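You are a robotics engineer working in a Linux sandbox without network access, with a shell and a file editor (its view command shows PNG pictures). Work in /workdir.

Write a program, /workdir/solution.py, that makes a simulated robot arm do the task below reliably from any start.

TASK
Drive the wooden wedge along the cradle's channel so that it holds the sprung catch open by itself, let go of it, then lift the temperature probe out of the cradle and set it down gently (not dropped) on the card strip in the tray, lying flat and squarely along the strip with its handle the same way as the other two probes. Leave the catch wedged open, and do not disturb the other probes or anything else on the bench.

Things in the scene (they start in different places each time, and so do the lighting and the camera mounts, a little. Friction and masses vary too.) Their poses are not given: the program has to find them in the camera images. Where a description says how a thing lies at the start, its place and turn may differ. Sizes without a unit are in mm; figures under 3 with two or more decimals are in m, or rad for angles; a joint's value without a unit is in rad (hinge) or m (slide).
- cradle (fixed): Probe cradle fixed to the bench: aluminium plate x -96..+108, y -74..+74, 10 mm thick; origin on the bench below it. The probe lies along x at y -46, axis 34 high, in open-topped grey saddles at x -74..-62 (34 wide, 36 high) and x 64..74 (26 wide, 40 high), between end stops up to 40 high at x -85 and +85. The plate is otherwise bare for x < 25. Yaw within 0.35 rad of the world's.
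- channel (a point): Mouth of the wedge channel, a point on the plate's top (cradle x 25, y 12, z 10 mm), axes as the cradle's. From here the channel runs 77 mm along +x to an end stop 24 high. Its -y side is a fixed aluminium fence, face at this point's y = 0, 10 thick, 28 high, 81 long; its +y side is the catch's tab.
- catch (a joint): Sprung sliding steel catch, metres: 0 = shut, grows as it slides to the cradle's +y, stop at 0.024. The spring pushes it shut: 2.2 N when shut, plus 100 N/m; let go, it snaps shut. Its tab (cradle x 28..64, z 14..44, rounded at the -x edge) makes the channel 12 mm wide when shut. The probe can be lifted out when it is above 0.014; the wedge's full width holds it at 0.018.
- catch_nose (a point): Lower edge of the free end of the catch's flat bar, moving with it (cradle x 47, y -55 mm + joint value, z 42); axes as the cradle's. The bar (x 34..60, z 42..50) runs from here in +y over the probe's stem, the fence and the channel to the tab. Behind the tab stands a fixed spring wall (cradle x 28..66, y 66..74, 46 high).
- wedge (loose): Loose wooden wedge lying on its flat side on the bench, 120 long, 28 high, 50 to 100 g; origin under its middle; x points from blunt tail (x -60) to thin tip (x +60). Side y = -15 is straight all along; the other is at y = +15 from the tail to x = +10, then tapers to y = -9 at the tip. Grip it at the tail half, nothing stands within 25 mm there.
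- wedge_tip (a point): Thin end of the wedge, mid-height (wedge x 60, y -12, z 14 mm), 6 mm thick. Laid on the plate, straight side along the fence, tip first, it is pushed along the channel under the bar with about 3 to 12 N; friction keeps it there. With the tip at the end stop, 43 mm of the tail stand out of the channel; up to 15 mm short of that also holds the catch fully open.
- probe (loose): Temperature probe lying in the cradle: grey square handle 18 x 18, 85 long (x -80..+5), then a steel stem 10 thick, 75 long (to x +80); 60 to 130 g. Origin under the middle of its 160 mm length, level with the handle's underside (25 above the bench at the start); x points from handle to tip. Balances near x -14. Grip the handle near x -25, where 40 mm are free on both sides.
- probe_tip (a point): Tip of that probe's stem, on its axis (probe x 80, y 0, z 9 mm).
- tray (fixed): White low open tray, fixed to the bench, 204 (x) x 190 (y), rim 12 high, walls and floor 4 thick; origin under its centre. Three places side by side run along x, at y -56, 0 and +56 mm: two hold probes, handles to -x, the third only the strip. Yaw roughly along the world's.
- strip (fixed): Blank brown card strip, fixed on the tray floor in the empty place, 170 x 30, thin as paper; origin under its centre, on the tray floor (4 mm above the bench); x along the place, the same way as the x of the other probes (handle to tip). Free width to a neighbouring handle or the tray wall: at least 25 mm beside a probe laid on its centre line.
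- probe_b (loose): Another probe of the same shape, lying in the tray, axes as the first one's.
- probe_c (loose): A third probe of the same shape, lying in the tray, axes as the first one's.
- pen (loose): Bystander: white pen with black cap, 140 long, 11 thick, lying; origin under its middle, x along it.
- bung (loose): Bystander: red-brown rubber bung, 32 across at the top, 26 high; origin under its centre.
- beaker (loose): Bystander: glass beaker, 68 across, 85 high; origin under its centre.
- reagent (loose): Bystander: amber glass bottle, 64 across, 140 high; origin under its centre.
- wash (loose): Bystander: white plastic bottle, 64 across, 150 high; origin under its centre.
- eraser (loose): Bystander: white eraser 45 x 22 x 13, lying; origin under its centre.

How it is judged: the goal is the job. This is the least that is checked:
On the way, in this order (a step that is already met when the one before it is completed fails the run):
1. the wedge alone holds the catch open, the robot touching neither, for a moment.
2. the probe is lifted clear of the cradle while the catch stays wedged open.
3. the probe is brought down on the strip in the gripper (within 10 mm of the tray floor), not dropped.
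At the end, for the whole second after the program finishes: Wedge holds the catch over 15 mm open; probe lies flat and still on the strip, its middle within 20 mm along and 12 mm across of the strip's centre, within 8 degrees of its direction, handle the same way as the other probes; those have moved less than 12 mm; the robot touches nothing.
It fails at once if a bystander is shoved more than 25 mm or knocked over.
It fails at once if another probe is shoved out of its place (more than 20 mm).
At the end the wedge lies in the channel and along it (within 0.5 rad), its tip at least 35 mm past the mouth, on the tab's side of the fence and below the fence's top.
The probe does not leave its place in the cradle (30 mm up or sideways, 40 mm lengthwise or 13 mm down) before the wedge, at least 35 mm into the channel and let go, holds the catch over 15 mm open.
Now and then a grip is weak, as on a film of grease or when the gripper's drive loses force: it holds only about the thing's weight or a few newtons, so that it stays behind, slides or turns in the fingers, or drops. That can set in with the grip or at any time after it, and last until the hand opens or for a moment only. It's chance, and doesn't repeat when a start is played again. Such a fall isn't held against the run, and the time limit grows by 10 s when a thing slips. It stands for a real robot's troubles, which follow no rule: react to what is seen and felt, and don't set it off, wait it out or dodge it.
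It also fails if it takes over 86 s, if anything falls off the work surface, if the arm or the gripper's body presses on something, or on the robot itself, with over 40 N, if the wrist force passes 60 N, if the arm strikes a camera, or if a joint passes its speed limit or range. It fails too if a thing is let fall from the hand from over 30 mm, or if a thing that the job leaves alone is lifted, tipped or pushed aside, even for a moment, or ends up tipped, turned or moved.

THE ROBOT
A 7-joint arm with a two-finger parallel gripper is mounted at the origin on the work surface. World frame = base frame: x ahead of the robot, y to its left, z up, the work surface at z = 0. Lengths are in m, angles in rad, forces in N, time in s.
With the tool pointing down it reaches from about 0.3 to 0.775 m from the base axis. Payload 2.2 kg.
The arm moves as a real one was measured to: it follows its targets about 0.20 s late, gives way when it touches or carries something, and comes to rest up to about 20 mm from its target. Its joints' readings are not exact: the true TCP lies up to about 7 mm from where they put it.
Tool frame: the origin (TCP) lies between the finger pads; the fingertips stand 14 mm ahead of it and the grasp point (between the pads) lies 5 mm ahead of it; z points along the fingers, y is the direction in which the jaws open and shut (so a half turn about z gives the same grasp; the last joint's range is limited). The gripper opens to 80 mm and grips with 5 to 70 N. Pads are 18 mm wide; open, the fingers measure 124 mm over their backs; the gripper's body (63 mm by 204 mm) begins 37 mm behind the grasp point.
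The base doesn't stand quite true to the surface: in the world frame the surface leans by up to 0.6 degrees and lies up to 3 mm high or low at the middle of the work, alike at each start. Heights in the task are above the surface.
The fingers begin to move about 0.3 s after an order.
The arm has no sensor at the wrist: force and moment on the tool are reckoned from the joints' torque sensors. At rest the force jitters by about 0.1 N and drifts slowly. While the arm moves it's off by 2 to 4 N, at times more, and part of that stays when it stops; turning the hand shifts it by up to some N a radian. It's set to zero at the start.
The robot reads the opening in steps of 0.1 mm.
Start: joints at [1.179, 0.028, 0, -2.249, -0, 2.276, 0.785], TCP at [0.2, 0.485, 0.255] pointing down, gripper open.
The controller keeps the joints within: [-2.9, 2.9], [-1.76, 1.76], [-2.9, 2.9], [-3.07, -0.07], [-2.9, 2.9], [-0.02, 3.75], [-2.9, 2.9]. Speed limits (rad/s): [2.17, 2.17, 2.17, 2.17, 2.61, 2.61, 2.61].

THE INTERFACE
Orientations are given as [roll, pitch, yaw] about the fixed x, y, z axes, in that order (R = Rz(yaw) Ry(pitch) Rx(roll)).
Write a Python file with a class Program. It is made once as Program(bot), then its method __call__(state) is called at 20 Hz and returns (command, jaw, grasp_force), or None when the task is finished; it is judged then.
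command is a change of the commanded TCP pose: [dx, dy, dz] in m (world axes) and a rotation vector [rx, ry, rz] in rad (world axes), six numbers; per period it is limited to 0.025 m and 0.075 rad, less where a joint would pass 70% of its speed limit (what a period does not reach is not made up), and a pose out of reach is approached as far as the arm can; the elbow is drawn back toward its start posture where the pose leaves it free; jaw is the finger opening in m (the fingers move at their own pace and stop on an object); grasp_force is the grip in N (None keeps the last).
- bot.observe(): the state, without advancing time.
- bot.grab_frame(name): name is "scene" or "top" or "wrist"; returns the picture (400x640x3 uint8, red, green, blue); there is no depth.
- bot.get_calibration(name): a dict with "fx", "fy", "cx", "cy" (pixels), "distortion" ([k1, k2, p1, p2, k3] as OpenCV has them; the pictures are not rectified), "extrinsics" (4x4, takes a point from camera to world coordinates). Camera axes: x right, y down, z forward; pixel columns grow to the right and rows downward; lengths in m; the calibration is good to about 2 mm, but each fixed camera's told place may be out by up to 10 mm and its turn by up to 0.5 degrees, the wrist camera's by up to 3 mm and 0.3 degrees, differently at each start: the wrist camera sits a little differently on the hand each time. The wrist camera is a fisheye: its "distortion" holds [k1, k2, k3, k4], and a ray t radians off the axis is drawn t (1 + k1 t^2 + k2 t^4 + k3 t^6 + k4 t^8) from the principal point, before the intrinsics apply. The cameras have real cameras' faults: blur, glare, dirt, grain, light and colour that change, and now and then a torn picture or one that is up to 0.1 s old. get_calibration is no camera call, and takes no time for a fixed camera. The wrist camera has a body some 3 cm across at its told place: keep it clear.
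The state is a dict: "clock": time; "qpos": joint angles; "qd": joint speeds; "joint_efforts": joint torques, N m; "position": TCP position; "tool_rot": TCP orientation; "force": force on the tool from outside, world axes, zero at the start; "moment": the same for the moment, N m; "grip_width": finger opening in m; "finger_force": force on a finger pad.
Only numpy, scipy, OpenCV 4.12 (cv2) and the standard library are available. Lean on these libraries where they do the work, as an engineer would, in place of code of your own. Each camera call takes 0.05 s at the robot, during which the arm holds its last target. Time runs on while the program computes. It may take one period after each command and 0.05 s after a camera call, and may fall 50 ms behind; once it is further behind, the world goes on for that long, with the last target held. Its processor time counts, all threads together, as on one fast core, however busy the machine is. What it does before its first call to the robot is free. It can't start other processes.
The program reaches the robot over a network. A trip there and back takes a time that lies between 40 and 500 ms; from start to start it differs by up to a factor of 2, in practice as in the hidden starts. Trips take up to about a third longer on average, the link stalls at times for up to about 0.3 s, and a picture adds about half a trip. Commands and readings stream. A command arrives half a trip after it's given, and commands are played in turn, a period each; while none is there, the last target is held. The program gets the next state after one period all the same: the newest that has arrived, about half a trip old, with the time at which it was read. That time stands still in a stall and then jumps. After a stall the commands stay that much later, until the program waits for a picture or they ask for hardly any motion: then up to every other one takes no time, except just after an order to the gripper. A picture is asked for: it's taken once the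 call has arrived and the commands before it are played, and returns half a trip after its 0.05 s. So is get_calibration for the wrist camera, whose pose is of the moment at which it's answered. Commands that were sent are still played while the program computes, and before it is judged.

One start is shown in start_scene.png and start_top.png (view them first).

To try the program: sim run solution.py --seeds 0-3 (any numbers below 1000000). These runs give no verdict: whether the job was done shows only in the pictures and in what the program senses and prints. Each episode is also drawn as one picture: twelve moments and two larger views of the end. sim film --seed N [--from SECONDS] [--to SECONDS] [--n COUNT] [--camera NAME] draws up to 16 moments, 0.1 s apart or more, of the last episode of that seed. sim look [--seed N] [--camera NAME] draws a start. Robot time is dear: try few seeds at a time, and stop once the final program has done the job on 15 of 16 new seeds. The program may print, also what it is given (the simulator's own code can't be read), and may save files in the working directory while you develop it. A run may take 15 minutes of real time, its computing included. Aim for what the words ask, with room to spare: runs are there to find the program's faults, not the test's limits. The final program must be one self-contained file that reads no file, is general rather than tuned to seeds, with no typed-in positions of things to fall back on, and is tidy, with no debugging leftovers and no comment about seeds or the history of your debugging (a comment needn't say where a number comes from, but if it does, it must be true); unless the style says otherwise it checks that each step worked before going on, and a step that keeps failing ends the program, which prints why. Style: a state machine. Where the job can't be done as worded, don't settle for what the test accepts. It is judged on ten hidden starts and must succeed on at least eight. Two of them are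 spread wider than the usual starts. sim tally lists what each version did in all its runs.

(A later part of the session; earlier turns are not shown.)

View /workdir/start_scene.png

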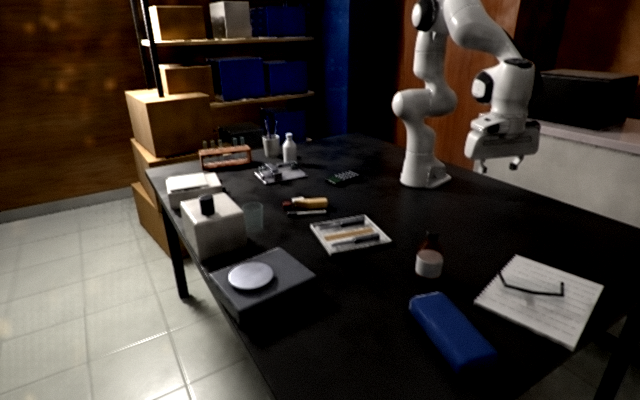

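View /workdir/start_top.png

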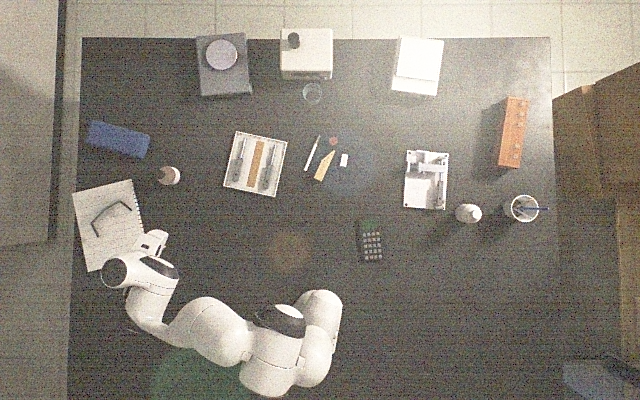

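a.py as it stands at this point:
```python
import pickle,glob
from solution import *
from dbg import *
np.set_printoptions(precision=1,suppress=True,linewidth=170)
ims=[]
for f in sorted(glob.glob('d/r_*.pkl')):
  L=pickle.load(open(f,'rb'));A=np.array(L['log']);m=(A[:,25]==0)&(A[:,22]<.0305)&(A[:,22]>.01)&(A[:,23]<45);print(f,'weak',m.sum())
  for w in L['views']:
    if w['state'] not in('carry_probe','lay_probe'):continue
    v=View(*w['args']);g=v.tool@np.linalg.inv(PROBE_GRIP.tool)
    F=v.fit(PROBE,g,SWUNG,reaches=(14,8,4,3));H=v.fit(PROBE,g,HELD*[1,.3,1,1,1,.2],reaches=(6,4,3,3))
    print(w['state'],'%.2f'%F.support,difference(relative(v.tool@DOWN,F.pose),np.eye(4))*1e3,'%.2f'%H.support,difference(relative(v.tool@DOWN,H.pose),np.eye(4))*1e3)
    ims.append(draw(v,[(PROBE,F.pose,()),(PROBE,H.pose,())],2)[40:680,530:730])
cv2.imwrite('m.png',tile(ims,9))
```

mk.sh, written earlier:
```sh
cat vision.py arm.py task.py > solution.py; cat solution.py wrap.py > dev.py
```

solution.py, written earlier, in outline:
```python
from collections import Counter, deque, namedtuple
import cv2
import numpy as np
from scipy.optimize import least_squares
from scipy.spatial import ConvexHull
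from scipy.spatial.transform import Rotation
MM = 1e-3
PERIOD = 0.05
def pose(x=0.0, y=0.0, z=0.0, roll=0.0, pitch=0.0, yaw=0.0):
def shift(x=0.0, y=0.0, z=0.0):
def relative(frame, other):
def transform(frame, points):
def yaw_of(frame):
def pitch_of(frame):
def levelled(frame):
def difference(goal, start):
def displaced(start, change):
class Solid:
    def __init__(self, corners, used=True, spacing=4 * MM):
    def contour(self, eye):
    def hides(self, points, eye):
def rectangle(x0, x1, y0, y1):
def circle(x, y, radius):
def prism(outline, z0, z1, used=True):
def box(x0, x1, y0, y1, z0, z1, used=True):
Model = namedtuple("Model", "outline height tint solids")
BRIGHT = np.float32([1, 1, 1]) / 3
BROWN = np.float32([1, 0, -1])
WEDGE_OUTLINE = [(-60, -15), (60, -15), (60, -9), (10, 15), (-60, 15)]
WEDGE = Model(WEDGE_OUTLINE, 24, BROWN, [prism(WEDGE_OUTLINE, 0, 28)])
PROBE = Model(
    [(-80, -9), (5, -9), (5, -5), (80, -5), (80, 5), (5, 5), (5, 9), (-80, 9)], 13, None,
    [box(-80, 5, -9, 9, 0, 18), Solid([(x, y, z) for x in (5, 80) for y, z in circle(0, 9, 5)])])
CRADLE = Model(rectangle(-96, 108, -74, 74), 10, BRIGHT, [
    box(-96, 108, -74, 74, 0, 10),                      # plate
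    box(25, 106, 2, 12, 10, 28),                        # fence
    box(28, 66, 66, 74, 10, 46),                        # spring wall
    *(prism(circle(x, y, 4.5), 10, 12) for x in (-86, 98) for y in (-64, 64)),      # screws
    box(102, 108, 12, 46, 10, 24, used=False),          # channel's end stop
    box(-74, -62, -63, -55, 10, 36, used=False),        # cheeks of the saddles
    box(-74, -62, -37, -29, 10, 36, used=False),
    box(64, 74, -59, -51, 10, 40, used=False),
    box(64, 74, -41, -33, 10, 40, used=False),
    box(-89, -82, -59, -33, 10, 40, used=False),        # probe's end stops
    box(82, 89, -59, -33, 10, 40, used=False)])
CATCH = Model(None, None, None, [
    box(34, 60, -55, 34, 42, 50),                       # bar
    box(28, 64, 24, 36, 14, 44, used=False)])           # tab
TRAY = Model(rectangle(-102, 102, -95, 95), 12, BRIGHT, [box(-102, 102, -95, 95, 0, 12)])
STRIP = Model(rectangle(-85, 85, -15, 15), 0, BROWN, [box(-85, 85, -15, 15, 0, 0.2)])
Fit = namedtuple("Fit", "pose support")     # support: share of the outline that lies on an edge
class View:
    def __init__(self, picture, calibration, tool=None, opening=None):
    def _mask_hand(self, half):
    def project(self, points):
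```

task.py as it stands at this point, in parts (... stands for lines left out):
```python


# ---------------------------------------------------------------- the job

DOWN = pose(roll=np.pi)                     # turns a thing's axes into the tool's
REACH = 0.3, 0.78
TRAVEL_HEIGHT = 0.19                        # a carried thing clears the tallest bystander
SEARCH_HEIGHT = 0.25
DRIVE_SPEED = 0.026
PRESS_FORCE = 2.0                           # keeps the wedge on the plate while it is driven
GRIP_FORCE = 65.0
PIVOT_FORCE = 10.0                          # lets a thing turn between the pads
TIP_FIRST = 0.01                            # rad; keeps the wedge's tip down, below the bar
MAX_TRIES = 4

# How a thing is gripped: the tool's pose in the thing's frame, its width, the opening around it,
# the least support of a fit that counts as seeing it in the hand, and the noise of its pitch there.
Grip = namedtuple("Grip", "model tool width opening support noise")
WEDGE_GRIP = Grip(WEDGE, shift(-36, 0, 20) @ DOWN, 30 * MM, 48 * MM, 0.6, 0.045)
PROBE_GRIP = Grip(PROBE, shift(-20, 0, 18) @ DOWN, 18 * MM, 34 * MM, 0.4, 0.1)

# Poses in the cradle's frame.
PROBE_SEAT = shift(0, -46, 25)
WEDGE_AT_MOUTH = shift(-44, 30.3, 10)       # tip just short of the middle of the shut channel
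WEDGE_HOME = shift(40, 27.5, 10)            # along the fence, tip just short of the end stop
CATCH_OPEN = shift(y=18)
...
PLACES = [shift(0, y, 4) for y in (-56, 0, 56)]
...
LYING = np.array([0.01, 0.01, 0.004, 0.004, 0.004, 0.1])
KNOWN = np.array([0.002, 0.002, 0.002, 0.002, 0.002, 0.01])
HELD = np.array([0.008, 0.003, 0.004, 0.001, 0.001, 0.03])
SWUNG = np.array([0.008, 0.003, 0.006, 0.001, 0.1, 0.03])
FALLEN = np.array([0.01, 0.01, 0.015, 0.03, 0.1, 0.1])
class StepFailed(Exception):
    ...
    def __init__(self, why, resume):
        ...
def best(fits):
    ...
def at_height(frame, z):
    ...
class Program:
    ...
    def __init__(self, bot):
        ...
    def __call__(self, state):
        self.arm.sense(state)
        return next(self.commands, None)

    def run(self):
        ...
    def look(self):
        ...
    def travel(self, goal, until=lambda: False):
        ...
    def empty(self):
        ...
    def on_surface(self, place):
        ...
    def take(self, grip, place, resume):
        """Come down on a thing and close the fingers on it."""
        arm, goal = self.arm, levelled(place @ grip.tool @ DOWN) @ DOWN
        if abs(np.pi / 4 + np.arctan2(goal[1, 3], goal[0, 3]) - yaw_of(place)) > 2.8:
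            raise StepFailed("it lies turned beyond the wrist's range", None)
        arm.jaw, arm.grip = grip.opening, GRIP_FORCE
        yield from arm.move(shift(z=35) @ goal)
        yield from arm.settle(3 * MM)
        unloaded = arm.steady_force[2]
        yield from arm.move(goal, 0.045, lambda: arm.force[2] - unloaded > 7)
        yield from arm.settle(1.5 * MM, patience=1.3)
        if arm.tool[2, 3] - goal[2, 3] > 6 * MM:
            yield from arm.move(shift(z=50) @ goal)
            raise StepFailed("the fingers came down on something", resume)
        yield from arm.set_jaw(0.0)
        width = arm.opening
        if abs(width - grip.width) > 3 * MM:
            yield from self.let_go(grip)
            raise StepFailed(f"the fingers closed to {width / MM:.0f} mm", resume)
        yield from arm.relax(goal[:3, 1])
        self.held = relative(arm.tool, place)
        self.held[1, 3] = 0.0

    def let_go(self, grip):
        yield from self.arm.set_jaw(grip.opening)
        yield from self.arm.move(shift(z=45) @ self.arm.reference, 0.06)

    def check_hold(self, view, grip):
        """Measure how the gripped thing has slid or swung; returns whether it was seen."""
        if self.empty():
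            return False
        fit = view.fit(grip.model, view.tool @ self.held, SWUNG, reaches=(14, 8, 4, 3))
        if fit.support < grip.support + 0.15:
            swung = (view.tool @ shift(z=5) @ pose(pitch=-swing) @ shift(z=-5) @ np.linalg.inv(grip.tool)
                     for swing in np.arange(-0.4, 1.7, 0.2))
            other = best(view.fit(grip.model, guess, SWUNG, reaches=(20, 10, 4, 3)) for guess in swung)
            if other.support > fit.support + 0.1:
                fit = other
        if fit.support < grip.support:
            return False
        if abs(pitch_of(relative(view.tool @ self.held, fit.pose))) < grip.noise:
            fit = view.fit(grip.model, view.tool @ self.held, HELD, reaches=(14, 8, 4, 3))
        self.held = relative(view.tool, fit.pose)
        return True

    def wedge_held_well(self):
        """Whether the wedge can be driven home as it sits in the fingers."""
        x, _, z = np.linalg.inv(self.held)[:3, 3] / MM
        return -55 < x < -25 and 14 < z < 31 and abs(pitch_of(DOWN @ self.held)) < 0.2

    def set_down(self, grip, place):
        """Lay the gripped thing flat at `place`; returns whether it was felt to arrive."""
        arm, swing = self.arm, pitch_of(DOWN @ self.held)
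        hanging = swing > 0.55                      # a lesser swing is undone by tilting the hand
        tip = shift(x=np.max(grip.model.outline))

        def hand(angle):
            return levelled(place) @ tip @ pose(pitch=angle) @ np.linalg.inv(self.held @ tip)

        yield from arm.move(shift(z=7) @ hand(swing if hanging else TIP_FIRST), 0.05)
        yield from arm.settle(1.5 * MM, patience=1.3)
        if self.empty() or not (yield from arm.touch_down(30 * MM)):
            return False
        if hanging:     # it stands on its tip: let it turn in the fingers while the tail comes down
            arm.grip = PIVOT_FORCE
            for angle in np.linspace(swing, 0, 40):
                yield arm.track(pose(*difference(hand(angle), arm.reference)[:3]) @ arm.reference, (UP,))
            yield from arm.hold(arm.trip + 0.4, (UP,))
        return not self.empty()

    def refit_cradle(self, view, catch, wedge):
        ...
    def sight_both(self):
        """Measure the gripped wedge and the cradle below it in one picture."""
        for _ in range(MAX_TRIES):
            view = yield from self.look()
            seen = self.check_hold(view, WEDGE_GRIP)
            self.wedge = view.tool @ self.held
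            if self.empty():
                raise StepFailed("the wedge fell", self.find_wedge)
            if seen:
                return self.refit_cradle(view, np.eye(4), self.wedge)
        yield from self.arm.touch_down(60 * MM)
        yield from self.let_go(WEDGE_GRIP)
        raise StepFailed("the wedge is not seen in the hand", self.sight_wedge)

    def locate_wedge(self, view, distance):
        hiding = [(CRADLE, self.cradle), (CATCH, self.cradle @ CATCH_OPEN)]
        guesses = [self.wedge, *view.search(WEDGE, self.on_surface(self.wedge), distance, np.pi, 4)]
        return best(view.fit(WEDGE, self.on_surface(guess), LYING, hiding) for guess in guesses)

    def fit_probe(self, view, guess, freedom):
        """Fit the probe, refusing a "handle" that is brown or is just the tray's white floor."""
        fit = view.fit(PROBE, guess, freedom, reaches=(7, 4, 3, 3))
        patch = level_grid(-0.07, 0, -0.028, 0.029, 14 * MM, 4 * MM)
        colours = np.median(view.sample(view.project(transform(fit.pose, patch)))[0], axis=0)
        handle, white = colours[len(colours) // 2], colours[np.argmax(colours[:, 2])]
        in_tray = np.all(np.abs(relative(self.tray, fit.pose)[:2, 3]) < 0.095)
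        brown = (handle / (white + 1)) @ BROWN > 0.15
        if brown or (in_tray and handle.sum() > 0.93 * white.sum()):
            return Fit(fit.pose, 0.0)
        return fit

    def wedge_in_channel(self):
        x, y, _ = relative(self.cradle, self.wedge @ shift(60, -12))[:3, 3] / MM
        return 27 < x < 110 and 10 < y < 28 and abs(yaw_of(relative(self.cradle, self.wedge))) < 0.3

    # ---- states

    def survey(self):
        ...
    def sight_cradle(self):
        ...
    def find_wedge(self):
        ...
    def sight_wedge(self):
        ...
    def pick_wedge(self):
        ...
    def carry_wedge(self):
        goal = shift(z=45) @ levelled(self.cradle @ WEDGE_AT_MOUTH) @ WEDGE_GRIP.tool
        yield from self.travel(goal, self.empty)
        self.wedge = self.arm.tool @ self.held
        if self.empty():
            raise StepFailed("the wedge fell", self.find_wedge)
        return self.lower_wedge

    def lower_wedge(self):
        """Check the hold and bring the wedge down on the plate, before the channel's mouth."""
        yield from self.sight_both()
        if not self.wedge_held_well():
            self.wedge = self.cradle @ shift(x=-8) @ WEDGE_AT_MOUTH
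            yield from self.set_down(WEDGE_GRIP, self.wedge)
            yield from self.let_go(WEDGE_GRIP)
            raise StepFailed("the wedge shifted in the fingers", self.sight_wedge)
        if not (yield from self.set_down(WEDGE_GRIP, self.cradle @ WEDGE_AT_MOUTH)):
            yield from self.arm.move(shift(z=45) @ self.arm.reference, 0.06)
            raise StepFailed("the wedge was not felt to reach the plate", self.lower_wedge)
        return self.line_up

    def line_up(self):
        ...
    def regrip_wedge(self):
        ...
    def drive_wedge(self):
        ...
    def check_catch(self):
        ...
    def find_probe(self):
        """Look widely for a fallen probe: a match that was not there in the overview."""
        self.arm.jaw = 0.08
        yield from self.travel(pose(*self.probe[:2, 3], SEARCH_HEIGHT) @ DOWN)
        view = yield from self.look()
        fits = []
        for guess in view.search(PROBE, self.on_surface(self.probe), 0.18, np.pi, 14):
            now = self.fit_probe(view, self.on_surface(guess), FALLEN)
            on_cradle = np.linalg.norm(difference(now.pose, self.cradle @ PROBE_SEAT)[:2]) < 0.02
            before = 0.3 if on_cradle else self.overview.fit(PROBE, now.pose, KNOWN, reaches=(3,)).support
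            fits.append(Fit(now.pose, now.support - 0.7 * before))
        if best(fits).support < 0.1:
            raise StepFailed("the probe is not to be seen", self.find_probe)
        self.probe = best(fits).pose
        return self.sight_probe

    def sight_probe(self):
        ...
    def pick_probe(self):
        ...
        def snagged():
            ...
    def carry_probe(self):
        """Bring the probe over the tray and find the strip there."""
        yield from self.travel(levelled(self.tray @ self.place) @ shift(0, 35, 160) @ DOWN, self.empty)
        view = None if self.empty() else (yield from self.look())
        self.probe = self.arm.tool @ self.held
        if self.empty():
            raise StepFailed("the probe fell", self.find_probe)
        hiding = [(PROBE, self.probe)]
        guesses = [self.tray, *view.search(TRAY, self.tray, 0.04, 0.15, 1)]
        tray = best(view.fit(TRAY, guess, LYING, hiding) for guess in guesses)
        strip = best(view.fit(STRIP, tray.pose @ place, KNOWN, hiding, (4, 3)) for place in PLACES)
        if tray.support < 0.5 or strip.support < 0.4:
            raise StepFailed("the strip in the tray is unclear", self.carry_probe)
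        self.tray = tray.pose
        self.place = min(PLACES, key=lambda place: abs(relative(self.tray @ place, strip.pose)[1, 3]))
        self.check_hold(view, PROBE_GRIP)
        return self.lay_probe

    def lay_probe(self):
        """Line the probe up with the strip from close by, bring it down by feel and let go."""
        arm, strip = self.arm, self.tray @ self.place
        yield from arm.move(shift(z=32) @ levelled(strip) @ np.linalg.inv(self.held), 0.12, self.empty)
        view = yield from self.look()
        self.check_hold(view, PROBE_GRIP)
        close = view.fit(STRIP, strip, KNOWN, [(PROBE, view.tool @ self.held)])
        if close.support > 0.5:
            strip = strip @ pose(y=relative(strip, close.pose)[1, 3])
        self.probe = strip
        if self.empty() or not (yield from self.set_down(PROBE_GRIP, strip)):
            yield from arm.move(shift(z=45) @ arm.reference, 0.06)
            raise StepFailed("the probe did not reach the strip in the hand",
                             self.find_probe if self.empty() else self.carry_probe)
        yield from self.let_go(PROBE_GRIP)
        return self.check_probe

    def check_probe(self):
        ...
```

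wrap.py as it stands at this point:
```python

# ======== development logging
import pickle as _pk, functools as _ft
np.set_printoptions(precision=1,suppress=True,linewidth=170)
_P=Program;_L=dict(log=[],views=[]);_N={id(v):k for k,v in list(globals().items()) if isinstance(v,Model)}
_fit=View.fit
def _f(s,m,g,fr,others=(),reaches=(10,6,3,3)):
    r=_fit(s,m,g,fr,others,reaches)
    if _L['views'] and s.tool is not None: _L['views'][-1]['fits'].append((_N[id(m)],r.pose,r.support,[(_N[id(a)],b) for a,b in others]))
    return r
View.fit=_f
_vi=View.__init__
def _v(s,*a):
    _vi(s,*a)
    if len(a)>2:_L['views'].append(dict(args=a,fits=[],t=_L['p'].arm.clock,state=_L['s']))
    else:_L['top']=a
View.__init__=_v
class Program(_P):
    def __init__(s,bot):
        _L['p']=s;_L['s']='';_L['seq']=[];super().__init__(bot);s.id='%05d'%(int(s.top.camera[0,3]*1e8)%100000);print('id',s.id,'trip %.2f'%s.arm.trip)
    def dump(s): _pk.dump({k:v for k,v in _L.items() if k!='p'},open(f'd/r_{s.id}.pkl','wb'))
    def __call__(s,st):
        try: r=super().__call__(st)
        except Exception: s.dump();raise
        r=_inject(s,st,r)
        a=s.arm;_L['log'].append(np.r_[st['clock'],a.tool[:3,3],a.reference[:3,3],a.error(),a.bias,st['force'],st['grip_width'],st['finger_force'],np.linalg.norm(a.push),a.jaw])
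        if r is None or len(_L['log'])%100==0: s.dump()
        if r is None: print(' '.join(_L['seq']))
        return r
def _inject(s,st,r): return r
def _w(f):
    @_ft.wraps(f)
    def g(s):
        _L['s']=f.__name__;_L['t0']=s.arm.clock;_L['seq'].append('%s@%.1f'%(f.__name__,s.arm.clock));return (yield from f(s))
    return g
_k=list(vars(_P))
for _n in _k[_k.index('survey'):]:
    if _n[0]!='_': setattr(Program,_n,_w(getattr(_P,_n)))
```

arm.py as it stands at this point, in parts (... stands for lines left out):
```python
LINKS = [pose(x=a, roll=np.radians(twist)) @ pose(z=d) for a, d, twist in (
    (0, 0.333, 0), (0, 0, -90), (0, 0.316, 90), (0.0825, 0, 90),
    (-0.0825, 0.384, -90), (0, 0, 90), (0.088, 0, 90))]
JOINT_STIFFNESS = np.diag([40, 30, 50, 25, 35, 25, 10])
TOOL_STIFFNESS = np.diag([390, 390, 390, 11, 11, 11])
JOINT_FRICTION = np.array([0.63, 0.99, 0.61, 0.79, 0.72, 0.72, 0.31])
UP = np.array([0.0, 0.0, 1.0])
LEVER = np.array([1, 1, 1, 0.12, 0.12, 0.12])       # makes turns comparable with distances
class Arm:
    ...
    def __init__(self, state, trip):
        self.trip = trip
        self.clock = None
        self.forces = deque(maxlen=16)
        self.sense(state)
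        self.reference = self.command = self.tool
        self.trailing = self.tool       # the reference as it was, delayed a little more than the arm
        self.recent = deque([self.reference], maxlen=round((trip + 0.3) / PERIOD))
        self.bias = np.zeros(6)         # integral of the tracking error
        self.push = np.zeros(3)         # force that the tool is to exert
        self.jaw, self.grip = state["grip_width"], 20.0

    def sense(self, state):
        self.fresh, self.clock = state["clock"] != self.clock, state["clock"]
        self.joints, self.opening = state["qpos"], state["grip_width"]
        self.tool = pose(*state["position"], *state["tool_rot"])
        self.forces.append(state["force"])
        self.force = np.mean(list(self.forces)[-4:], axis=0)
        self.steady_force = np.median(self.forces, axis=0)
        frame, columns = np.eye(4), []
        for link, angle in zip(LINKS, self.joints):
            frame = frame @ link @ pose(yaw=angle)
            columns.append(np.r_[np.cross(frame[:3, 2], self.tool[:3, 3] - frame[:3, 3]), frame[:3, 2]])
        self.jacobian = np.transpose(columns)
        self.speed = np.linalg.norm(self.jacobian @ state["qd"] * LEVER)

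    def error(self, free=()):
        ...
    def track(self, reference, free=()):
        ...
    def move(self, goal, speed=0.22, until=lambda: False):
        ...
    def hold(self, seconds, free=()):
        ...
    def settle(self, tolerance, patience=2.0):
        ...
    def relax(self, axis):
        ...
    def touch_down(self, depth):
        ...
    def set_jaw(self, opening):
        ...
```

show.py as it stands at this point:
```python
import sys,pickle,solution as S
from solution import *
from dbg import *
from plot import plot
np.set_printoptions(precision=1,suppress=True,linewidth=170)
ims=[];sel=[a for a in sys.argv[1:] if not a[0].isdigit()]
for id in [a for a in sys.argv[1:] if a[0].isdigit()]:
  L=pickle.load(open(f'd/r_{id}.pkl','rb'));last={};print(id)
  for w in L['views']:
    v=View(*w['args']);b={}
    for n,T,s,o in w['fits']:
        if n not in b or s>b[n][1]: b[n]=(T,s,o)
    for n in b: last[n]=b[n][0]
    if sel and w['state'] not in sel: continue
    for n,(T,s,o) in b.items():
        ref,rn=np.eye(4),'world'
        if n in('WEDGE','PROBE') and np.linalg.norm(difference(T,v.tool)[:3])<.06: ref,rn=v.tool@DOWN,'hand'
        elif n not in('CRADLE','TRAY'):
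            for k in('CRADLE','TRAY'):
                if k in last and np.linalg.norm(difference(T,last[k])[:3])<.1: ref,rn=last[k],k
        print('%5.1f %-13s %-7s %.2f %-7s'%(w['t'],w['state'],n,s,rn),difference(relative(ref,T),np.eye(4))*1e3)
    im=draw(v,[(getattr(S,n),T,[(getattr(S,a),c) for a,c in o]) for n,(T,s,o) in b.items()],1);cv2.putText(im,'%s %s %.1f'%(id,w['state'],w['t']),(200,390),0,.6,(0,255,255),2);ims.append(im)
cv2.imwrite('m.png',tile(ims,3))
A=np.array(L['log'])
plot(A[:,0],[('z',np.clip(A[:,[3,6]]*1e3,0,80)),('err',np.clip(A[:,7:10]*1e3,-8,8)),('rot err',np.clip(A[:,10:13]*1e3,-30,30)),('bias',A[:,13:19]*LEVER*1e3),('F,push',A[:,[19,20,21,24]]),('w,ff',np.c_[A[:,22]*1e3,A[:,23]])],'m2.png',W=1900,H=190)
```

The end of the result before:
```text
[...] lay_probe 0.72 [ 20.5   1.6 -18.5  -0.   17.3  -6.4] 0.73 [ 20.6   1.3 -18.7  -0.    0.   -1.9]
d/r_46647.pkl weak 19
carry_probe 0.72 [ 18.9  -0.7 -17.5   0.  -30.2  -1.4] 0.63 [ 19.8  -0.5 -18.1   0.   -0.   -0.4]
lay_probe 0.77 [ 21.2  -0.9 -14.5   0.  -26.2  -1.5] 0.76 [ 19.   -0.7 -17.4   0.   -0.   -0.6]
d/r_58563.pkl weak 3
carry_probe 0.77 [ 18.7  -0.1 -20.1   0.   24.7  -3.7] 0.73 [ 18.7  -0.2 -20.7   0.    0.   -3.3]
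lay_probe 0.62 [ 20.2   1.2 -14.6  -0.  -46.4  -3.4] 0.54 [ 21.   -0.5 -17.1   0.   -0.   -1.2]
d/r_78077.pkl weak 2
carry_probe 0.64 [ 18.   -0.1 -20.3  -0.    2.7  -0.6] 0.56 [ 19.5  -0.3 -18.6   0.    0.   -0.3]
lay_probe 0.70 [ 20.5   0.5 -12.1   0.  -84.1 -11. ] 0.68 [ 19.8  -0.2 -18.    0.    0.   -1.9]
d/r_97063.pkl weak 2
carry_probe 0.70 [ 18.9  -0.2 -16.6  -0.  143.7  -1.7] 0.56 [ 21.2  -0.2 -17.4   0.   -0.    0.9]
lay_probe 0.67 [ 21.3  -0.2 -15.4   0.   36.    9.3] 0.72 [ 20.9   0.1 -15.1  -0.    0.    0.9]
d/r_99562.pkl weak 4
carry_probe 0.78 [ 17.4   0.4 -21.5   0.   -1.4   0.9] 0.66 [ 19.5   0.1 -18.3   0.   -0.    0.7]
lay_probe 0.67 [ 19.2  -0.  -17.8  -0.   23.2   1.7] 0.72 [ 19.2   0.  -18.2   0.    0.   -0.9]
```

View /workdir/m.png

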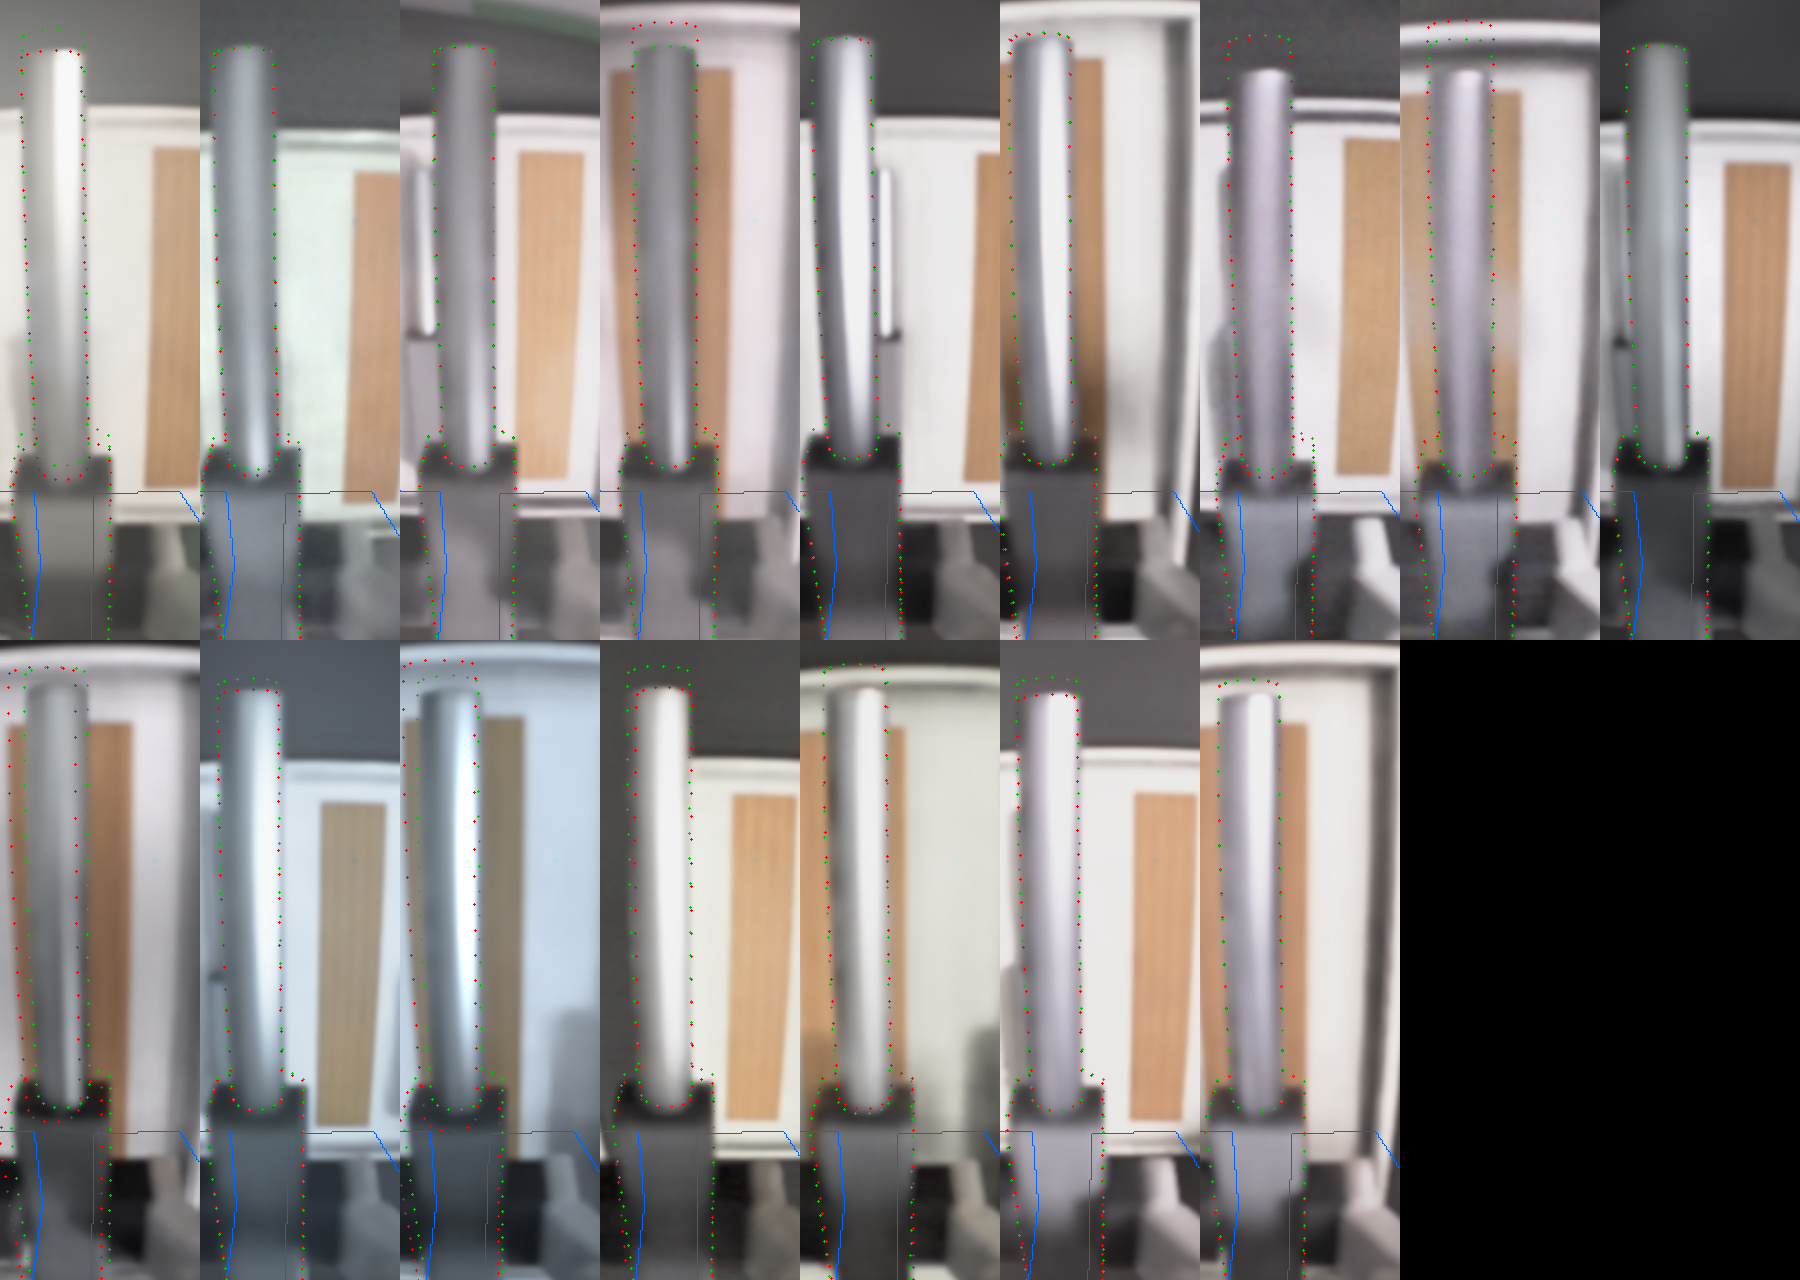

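```bash
cd /workdir; python3 - <<'E'
s=open('task.py').read()
def rep(a,b):
    global s
    assert a in s,a
    s=s.replace(a,b)
rep("MM, 0.4, 0.1)","MM, 0.4, 0.2)")
rep("    def check_hold",'''    def bed_down(self):
        """Ease the grip and press lightly, so that a thing that is set down comes to lie flat."""
        self.arm.grip = PIVOT_FORCE
        yield from self.arm.touch_down(30 * MM)

    def check_hold''')
rep("""self.carry_probe)
        yield from self.let_go(PROBE_GRIP)""","""self.carry_probe)
        yield from self.bed_down()
        yield from self.let_go(PROBE_GRIP)""")
rep("""self.set_down(WEDGE_GRIP, self.wedge)
""","""self.set_down(WEDGE_GRIP, self.wedge)
            yield from self.bed_down()
""")
rep("""        yield from self.arm.touch_down(60 * MM)
""","""        yield from self.arm.touch_down(60 * MM)
        yield from self.bed_down()
""")
# look at the hold from travel height, before a hanging wedge could be lowered onto the cradle
rep("""        goal = shift(z=45) @ levelled(self.cradle @ WEDGE_AT_MOUTH) @ WEDGE_GRIP.tool
""","""        \"\"\"Bring the wedge over the plate, high enough to clear it even if it hangs tip down.\"\"\"
        goal = shift(z=95) @ levelled(self.cradle @ WEDGE_AT_MOUTH) @ WEDGE_GRIP.tool
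""")
rep("else TIP_FIRST), 0.05)","else TIP_FIRST), 0.07)")
open('task.py','w').write(s)
E
cat > inj.py <<'E'
import sys
state,t0,dur,jaw,force=sys.argv[1:6]
open('devi.py','w').write(open('dev.py').read()+f'''
def _inject(s,st,r):
    if r is None: return r
    if 'ti' not in _L and _L['s']=='{state}' and r[1]==0 and st['finger_force']>20:
        if st['clock']-_L.setdefault('tg',st['clock'])>={t0}: _L['ti']=st['clock'];print('INJECT',st['clock'])
    if 'ti' in _L and r[1]>0: _L['ti']=-99
    if st['clock']-_L.get('ti',-99)<{dur}: return r[0],{jaw},{force}
    return r
''')
E
sh mk.sh; rm o.txt; t(){ s=$1; shift; python3 inj.py "$@"; sim run devi.py --seeds $s | grep -v -e drawn -e '^1 run' | tee -a o.txt; }
t 13 carry_wedge 1.3 .4 .04 20; t 14 carry_probe 1.8 .4 .03 20; t 15 carry_wedge 0 30 0 5; t 16 pick_probe 1.0 .4 .024 20;  python3 show.py $(grep -oP 'id \K\d+' o.txt) find_wedge lower_wedge find_probe sight_probe check_probe
```

View /workdir/m.png

```text
seed 13: stopped at 86.00 s: out of time (86.0 s, 3.92 s of it while the program computed)
  peaks (forces smoothed over 0.04 s; joint_speed as a share of its limit): {'wrist_N': 5.36, 'joint_speed': 0.36}
  printed:
    id 40891 trip 0.17
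    INJECT 17.1917
    carry_wedge: the wedge fell; going back to find_wedge
    check_catch: the wedge is not in the channel; going back to sight_wedge
    check_catch: the wedge is not in the channel; going back to sight_wedge
    check_catch: the wedge is 55 mm short of home; going back to regrip_wedge
seed 14: stopped at 71.72 s: the force at the wrist passed 60 N (71.72 s, 1.48 s of it while the program computed)
  peaks (forces smoothed over 0.04 s; joint_speed as a share of its limit): {'wrist_N': 60.05, 'joint_speed': 0.75}
  printed:
    id 70043 trip 0.23
    INJECT 41.8167
    carry_probe: the probe fell; going back to find_probe
    pick_probe: the fingers closed to 10 mm; going back to sight_probe
seed 15: ran (56.0 s, 0.98 s of it while the program computed)
  peaks (forces smoothed over 0.04 s; joint_speed as a share of its limit): {'wrist_N': 5.83, 'joint_speed': 0.54}
  printed:
    id 78641 trip 0.24
    INJECT 15.9583
    done: the catch is wedged open and the probe lies on the strip
    survey@0.5 sight_cradle@3.5 sight_wedge@6.6 pick_wedge@9.9 carry_wedge@16.4 lower_wedge@19.3 line_up@24.3 drive_wedge@25.7 check_catch@31.5 pick_probe@33.6 carry_probe@39.7 lay_probe@44.3 check_probe@52.7
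seed 16: ran (67.33 s, 1.41 s of it while the program computed)
  peaks (forces smoothed over 0.04 s; joint_speed as a share of its limit): {'wrist_N': 6.19, 'joint_speed': 0.37}
  printed:
    id 13090 trip 0.15
    INJECT 38.9167
    carry_probe: the probe fell; going back to find_probe
    done: the catch is wedged open and the probe lies on the strip
    survey@0.3 sight_cradle@3.6 sight_wedge@6.9 pick_wedge@10.3 carry_wedge@16.2 lower_wedge@19.1 line_up@24.6 drive_wedge@25.7 check_catch@31.4 pick_probe@33.4 carry_probe@39.8 find_probe@40.1 sight_probe@42.1 pick_probe@44.0 carry_probe@50.6 lay_probe@56.0 check_probe@64.0
40891
 20.4 find_wedge    WEDGE   0.85 world   [528.8 -31.9   3.6  -0.1  -0.1  55. ]
 34.8 lower_wedge   WEDGE   0.67 hand    [ 32.8   1.8 -24.   -0.   50.7  44.2]
 34.8 lower_wedge   CRADLE  0.82 world   [ 456.5 -308.3    5.3   -2.8   -3.1 -179.6]
 54.8 lower_wedge   WEDGE   0.64 hand    [ 35.6   0.6 -23.7  -1.6  52.7  42.5]
 54.8 lower_wedge   CRADLE  0.79 world   [ 456.6 -309.5    4.4   -3.3   -3.2 -177.5]
 74.5 lower_wedge   WEDGE   0.70 hand    [ 35.9   1.5 -23.1  -0.9  30.9  47.2]
 74.5 lower_wedge   CRADLE  0.75 world   [ 456.6 -308.5    4.    -4.1   -3.  -178.5]
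70043
 21.3 lower_wedge   WEDGE   0.98 hand    [ 31.7   0.6 -20.2  -0.7  27.1  10.8]
 21.3 lower_wedge   CRADLE  0.91 world   [ 564.8 -267.     3.6   -2.6    0.8  240. ]
 45.4 find_probe    PROBE   0.83 world   [  468.8    78.6     1.6    61.7   -11.9 -3133.3]
 48.6 sight_probe   PROBE   0.70 world   [ 465.5   77.9   -1.8  -40.1    6.9 3137.5]
 64.3 sight_probe   PROBE   0.68 world   [ 460.3   92.2   -0.8  -42.     0.8 3098.3]
78641
 20.5 lower_wedge   WEDGE   0.95 hand    [ 35.3  -0.5 -20.3  -1.    1.3   1.5]
 20.5 lower_wedge   CRADLE  0.89 world   [ 483.8  337.8    5.    -1.2   -3.7 -335.1]
 54.6 check_probe   TRAY    1.00 world   [ 565.7 -182.9    3.8    0.4   -0.6 -126.1]
 54.6 check_probe   PROBE   0.84 TRAY    [ -0.1 -53.1   4.8   0.1  -0.3   1.9]
13090
 20.6 lower_wedge   WEDGE   0.92 hand    [ 32.6   0.4 -21.1   0.3  -4.4  14.3]
 20.6 lower_wedge   CRADLE  0.85 world   [ 469.6 -394.4    5.3   -2.6    1.3 -118.2]
 42.1 find_probe    PROBE   0.84 CRADLE  [ -2.  -50.   16.7   5.9   5.3 -16.4]
 44.0 sight_probe   PROBE   0.54 CRADLE  [  1.  -48.1  21.2   4.8   4.4 -41.9]
 66.0 check_probe   TRAY    1.00 world   [559.7 179.1   4.6  -2.6  -3.1 229.6]
 66.0 check_probe   PROBE   0.84 TRAY    [ 2.5  3.3  6.  -0.1  0.  15.9]
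```

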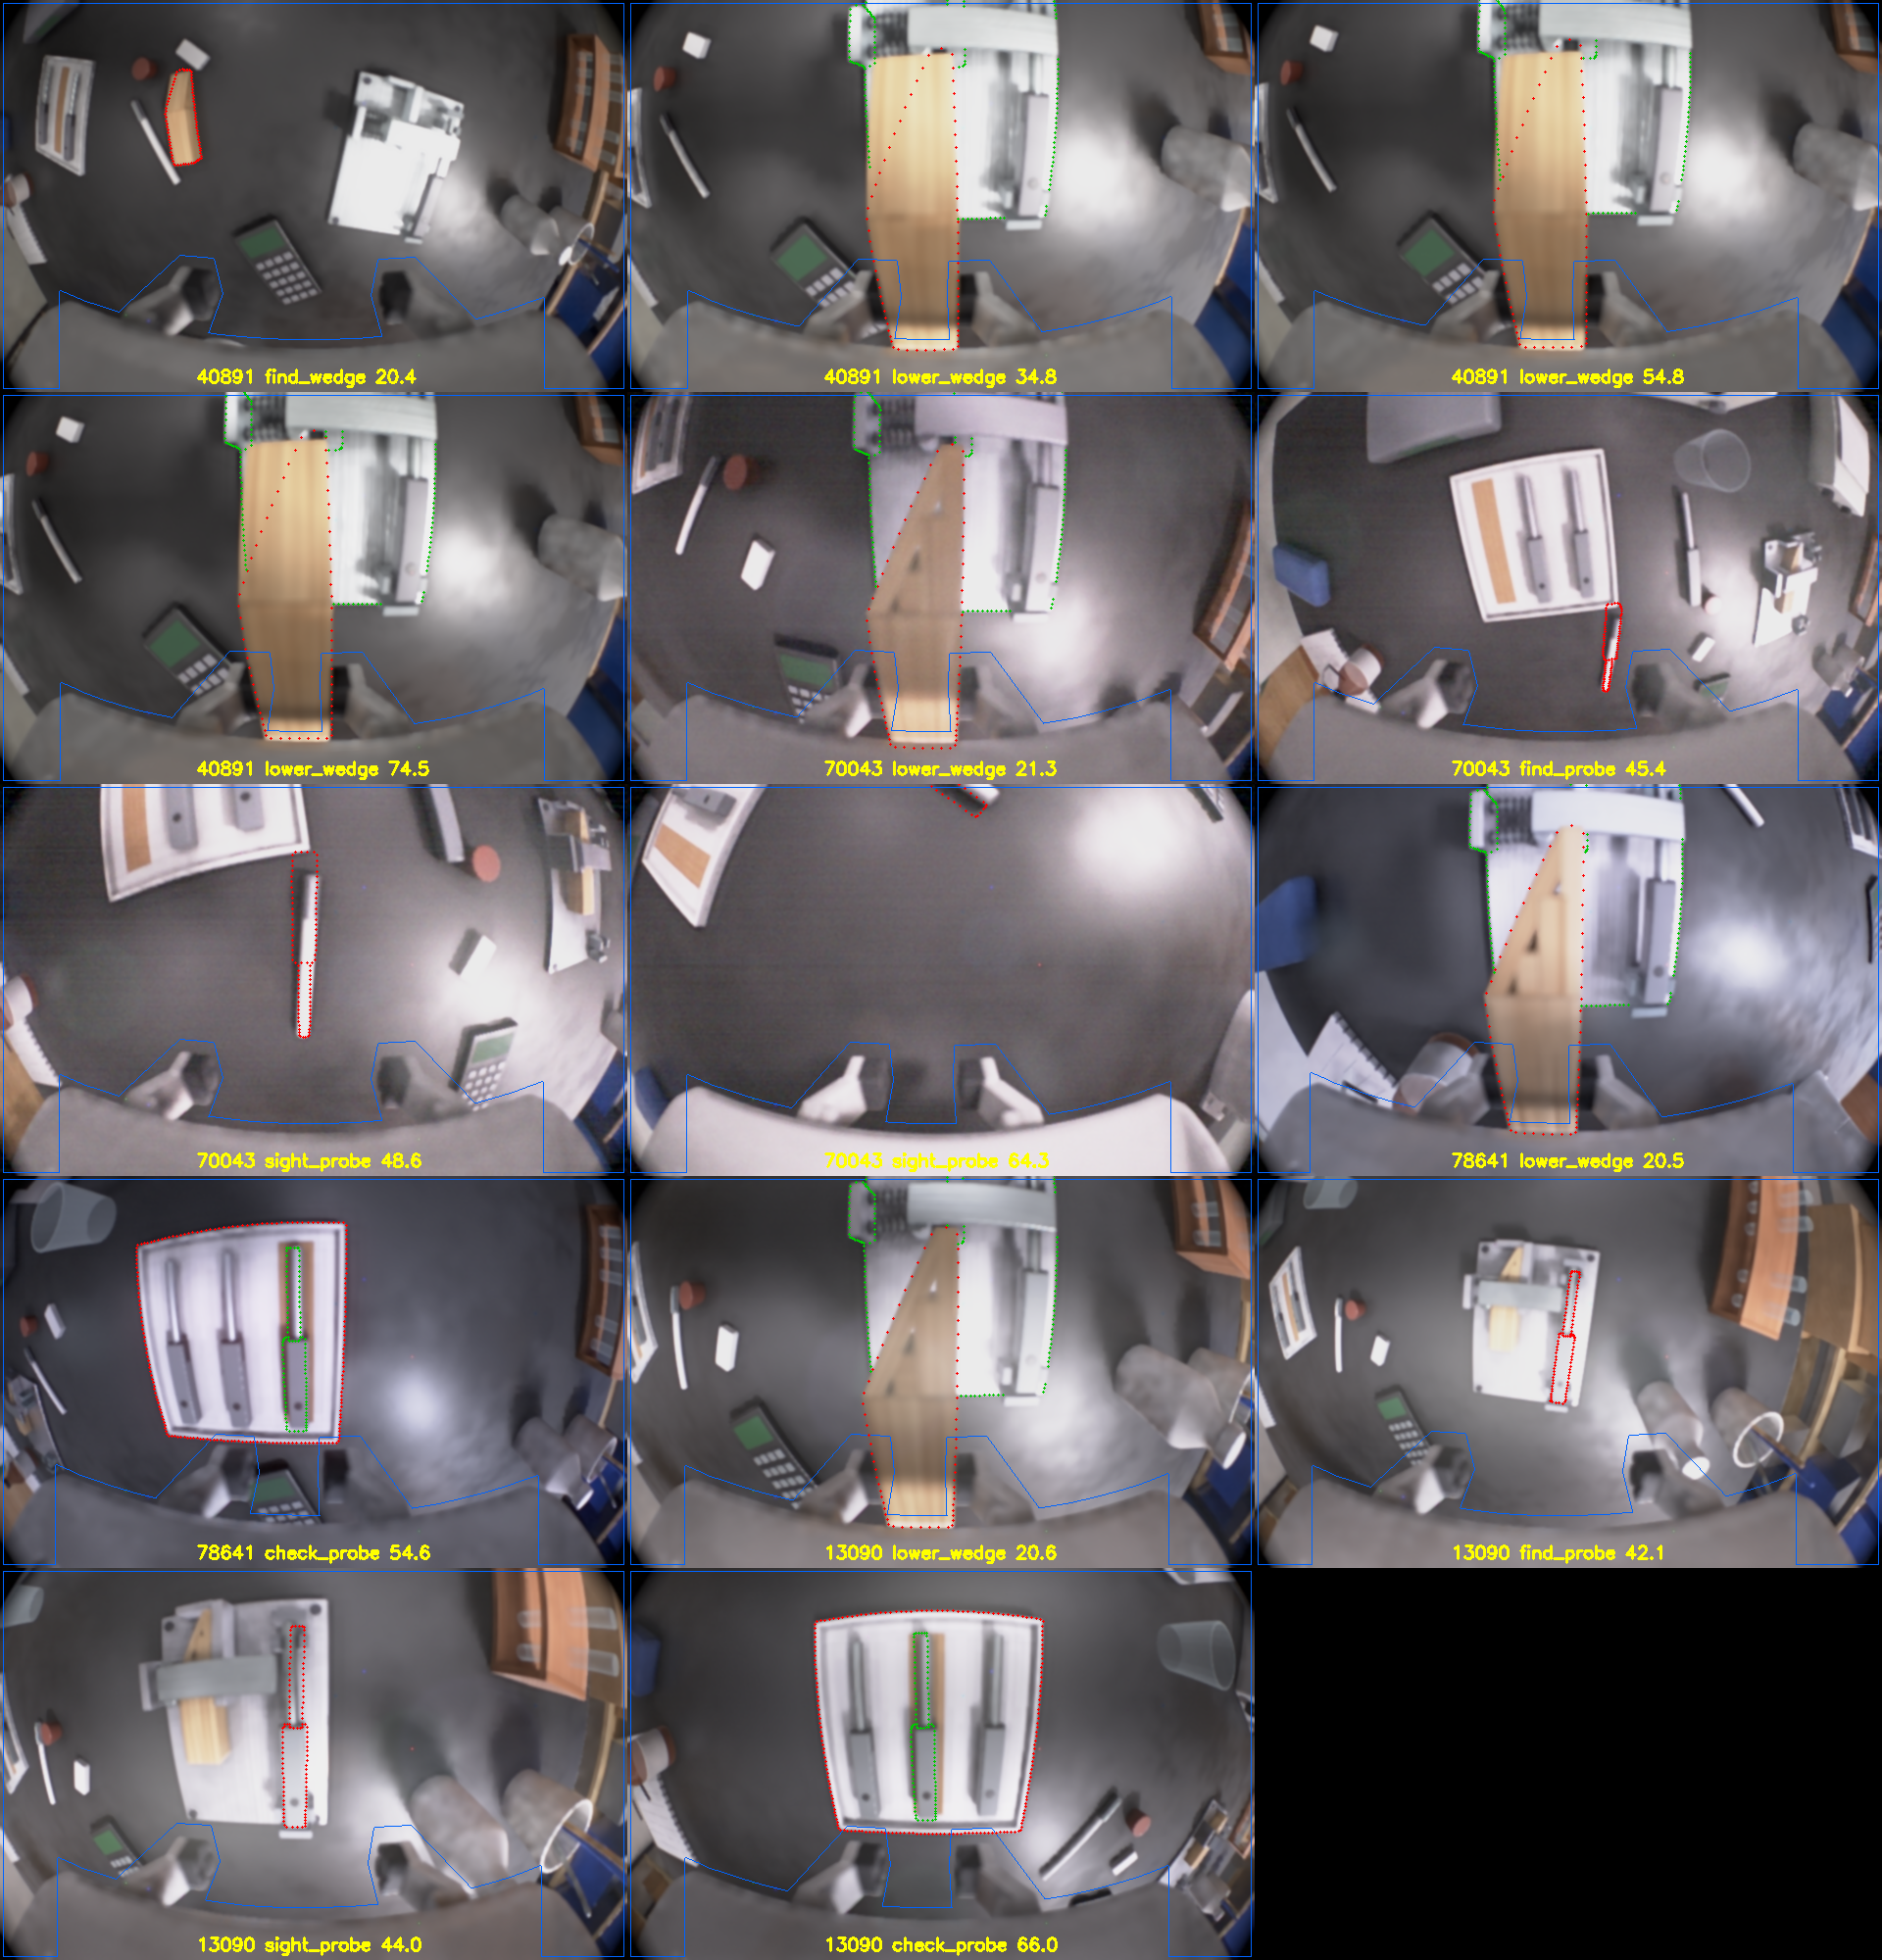

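```bash
cd /workdir; python3 - <<'E'
s=open('task.py').read()
def rep(a,b):
    global s
    assert a in s,a
    s=s.replace(a,b)
rep("if abs(np.pi / 4 + np.arctan2(goal[1, 3], goal[0, 3]) - yaw_of(place)) > 2.8:","if abs(np.arctan2(goal[1, 3], goal[0, 3]) - yaw_of(place)) > WRIST_TURN:")
rep("TRAVEL_HEIGHT =","WRIST_TURN = 2.0                            # how far the hand can turn from pointing outward\nTRAVEL_HEIGHT =")
rep("REACH = 0.3, 0.78","REACH = 0.28, 0.8")
rep("MAX_TRIES = 4","OVERLOAD = 35.0\nMAX_TRIES = 4")
rep("""        return next(self.commands""","""        if np.linalg.norm(self.arm.force) > OVERLOAD:
            print("giving up: the hand presses too hard on something")
            return None
        return next(self.commands""")
rep("""        yield from arm.settle(3 * MM)
""","""        if not (yield from arm.settle(3 * MM)) and np.linalg.norm(arm.error() * LEVER) > 8 * MM:
            raise StepFailed("the hand did not get above the thing", resume)
""")
rep("if abs(width - grip.width) > 3 * MM:","if abs(width - grip.width) > 1.5 * MM:")
rep('''to {width / MM:.0f} mm", resume''','''to {width / MM:.0f} mm, not {grip.width / MM:.0f}", resume''')
rep("self.held)) < 0.2","self.held)) < 0.12")
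a=s.index("    def fit_probe");b=s.index("    def wedge_in_channel")
s=s[:a]+'''    def fit_probe(self, view, guess, freedom):
        """Fit the probe; look-alikes whose "handle" is not an even grey are marked down."""
        fit = view.fit(PROBE, guess, freedom, reaches=(7, 4, 3, 3))
        patch = level_grid(-0.074, 0, -0.03, 0.031, 17 * MM, 3 * MM)
        colours = view.sample(view.project(transform(fit.pose, patch)))[0]
        top = colours[np.abs(patch[..., 1]) < 7 * MM]
        handle, white = np.median(top, axis=0), max(np.median(colours, axis=0), key=min)
        in_tray = np.all(np.abs(relative(self.tray, fit.pose)[:2, 3]) < 0.095)
        if (handle / (white + 1)) @ BROWN > 0.15 or (in_tray and handle.sum() > 0.93 * white.sum()):
            return Fit(fit.pose, 0.0)
        dark, light = np.percentile(top @ BRIGHT, (12, 88))
        return Fit(fit.pose, fit.support * min(1.0, 1.2 * dark / (light + 1)))

'''+s[b:]
rep("""        self.wedge = self.arm.tool @ self.held
        if self.empty():""","""        self.wedge = self.arm.last_hold @ self.held
        if self.empty():""")
rep("self.probe = self.arm.tool @ self.held","self.probe = self.arm.last_hold @ self.held")
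rep("0.18, np.pi, 14)","0.2, np.pi, 20)")
open('task.py','w').write(s)
s=open('arm.py').read()
rep("""        self.forces.append(""","""        if state["finger_force"] > 1 and self.opening > 5 * MM:
            self.last_hold = self.tool
        self.forces.append(""")
rep("        self.bias = np.zeros(6) ","        self.last_hold = self.tool      # where the fingers last pressed on a thing\n        self.bias = np.zeros(6) ")
open('arm.py','w').write(s)
E
sh mk.sh; cat > a.py <<'E'
import pickle,time
from solution import *
np.set_printoptions(precision=3,suppress=True,linewidth=170)
for id in('70043','13090'):
  L=pickle.load(open(f'd/r_{id}.pkl','rb'));P=Program.__new__(Program);A=np.array(L['log'])
  for w in L['views']:
    for f in w['fits']:
        if f[0] in('CRADLE','TRAY'): setattr(P,f[0].lower(),f[1])
    if w['state']=='find_probe':break
  ov=View(*L['views'][0]['args']);v=View(*w['args']);r=A[(A[:,0]<w['t'])&(A[:,23]>1)&(A[:,22]>.005)][-1];print(r[:4]);t=time.time()
  for g in v.search(PROBE,P.on_surface(pose(*r[1:4])),.2,np.pi,20):
    n=P.fit_probe(v,P.on_surface(g),FALLEN);b=ov.fit(PROBE,n.pose,KNOWN,reaches=(3,)).support;print(n.pose[:3,3],np.array([yaw_of(n.pose),n.support,b,n.support-.7*b]))
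  print(time.time()-t)
E
python3 a.py
```

```text
[42.367  0.587 -0.088  0.187]
[ 0.623 -0.03   0.   ] [0.266 0.807 0.123 0.721]
[ 0.634 -0.015  0.002] [0.242 0.261 0.074 0.209]
[ 0.626  0.089 -0.   ] [0.097 0.513 0.609 0.087]
[0.671 0.097 0.008] [-2.965  0.443  0.632  0.001]
[ 0.632 -0.016  0.004] [-2.949  0.243  0.084  0.184]
[0.671 0.093 0.015] [ 0.171  0.32   0.465 -0.005]
[ 0.468  0.072 -0.001] [-0.036  0.312  0.121  0.227]
[ 0.644 -0.009  0.001] [0.201 0.361 0.111 0.283]
[0.635 0.105 0.016] [ 0.081  0.     0.316 -0.221]
[0.469 0.072 0.   ] [3.035 0.302 0.12  0.218]
[0.654 0.091 0.015] [-3.061  0.311  0.372  0.05 ]
[0.655 0.091 0.007] [0.161 0.353 0.457 0.033]
[0.633 0.087 0.009] [-3.069  0.314  0.425  0.017]
[ 0.61  -0.018  0.004] [0.207 0.222 0.092 0.158]
[ 0.567 -0.172  0.007] [-2.817  0.512  0.348  0.268]
[ 0.539 -0.185  0.007] [0.314 0.53  0.223 0.374]
[ 0.493  0.072 -0.001] [3.033 0.374 0.226 0.216]
[ 0.654 -0.01   0.005] [-2.808  0.196  0.088  0.134]
[ 0.542 -0.18   0.004] [-2.856  0.349  0.3    0.139]
[ 0.625 -0.026  0.   ] [-2.889  0.35   0.106  0.275]
0.6343626976013184
[39.408  0.449 -0.436  0.068]
[ 0.485 -0.463  0.024] [3.055 0.517 0.525 0.149]
[ 0.487 -0.466  0.019] [-0.159  0.546  0.598  0.128]
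[ 0.474 -0.463  0.015] [3.069 0.655 0.765 0.12 ]
[ 0.474 -0.463  0.033] [-0.158  0.533  0.401  0.252]
[ 0.454 -0.461  0.015] [3.066 0.686 0.669 0.217]
[ 0.452 -0.462  0.013] [-0.151  0.511  0.613  0.082]
[ 0.473 -0.431  0.003] [3.002 0.473 0.509 0.117]
[ 0.46  -0.444  0.013] [-0.137  0.83   0.615  0.399]
[ 0.44  -0.46   0.014] [3.066 0.634 0.567 0.237]
[ 0.394 -0.533  0.   ] [-2.691  0.383  0.422  0.088]
[ 0.584 -0.422  0.004] [-1.775  0.358  0.518 -0.005]
[ 0.426 -0.472  0.01 ] [-0.007  0.333  0.481 -0.004]
[ 0.492 -0.466  0.019] [-0.16   0.527  0.599  0.107]
[ 0.383 -0.617  0.009] [0.784 0.345 0.321 0.12 ]
[ 0.413 -0.595  0.008] [0.739 0.377 0.287 0.176]
[ 0.476 -0.45   0.015] [2.786 0.485 0.49  0.142]
[ 0.507 -0.33   0.016] [ 3.138  0.175  0.363 -0.079]
[ 0.582 -0.435  0.002] [-1.775  0.335  0.423  0.039]
[ 0.493 -0.327  0.013] [ 3.127  0.16   0.307 -0.055]
[ 0.453 -0.478 -0.006] [2.977 0.392 0.416 0.101]
0.584463357925415
```

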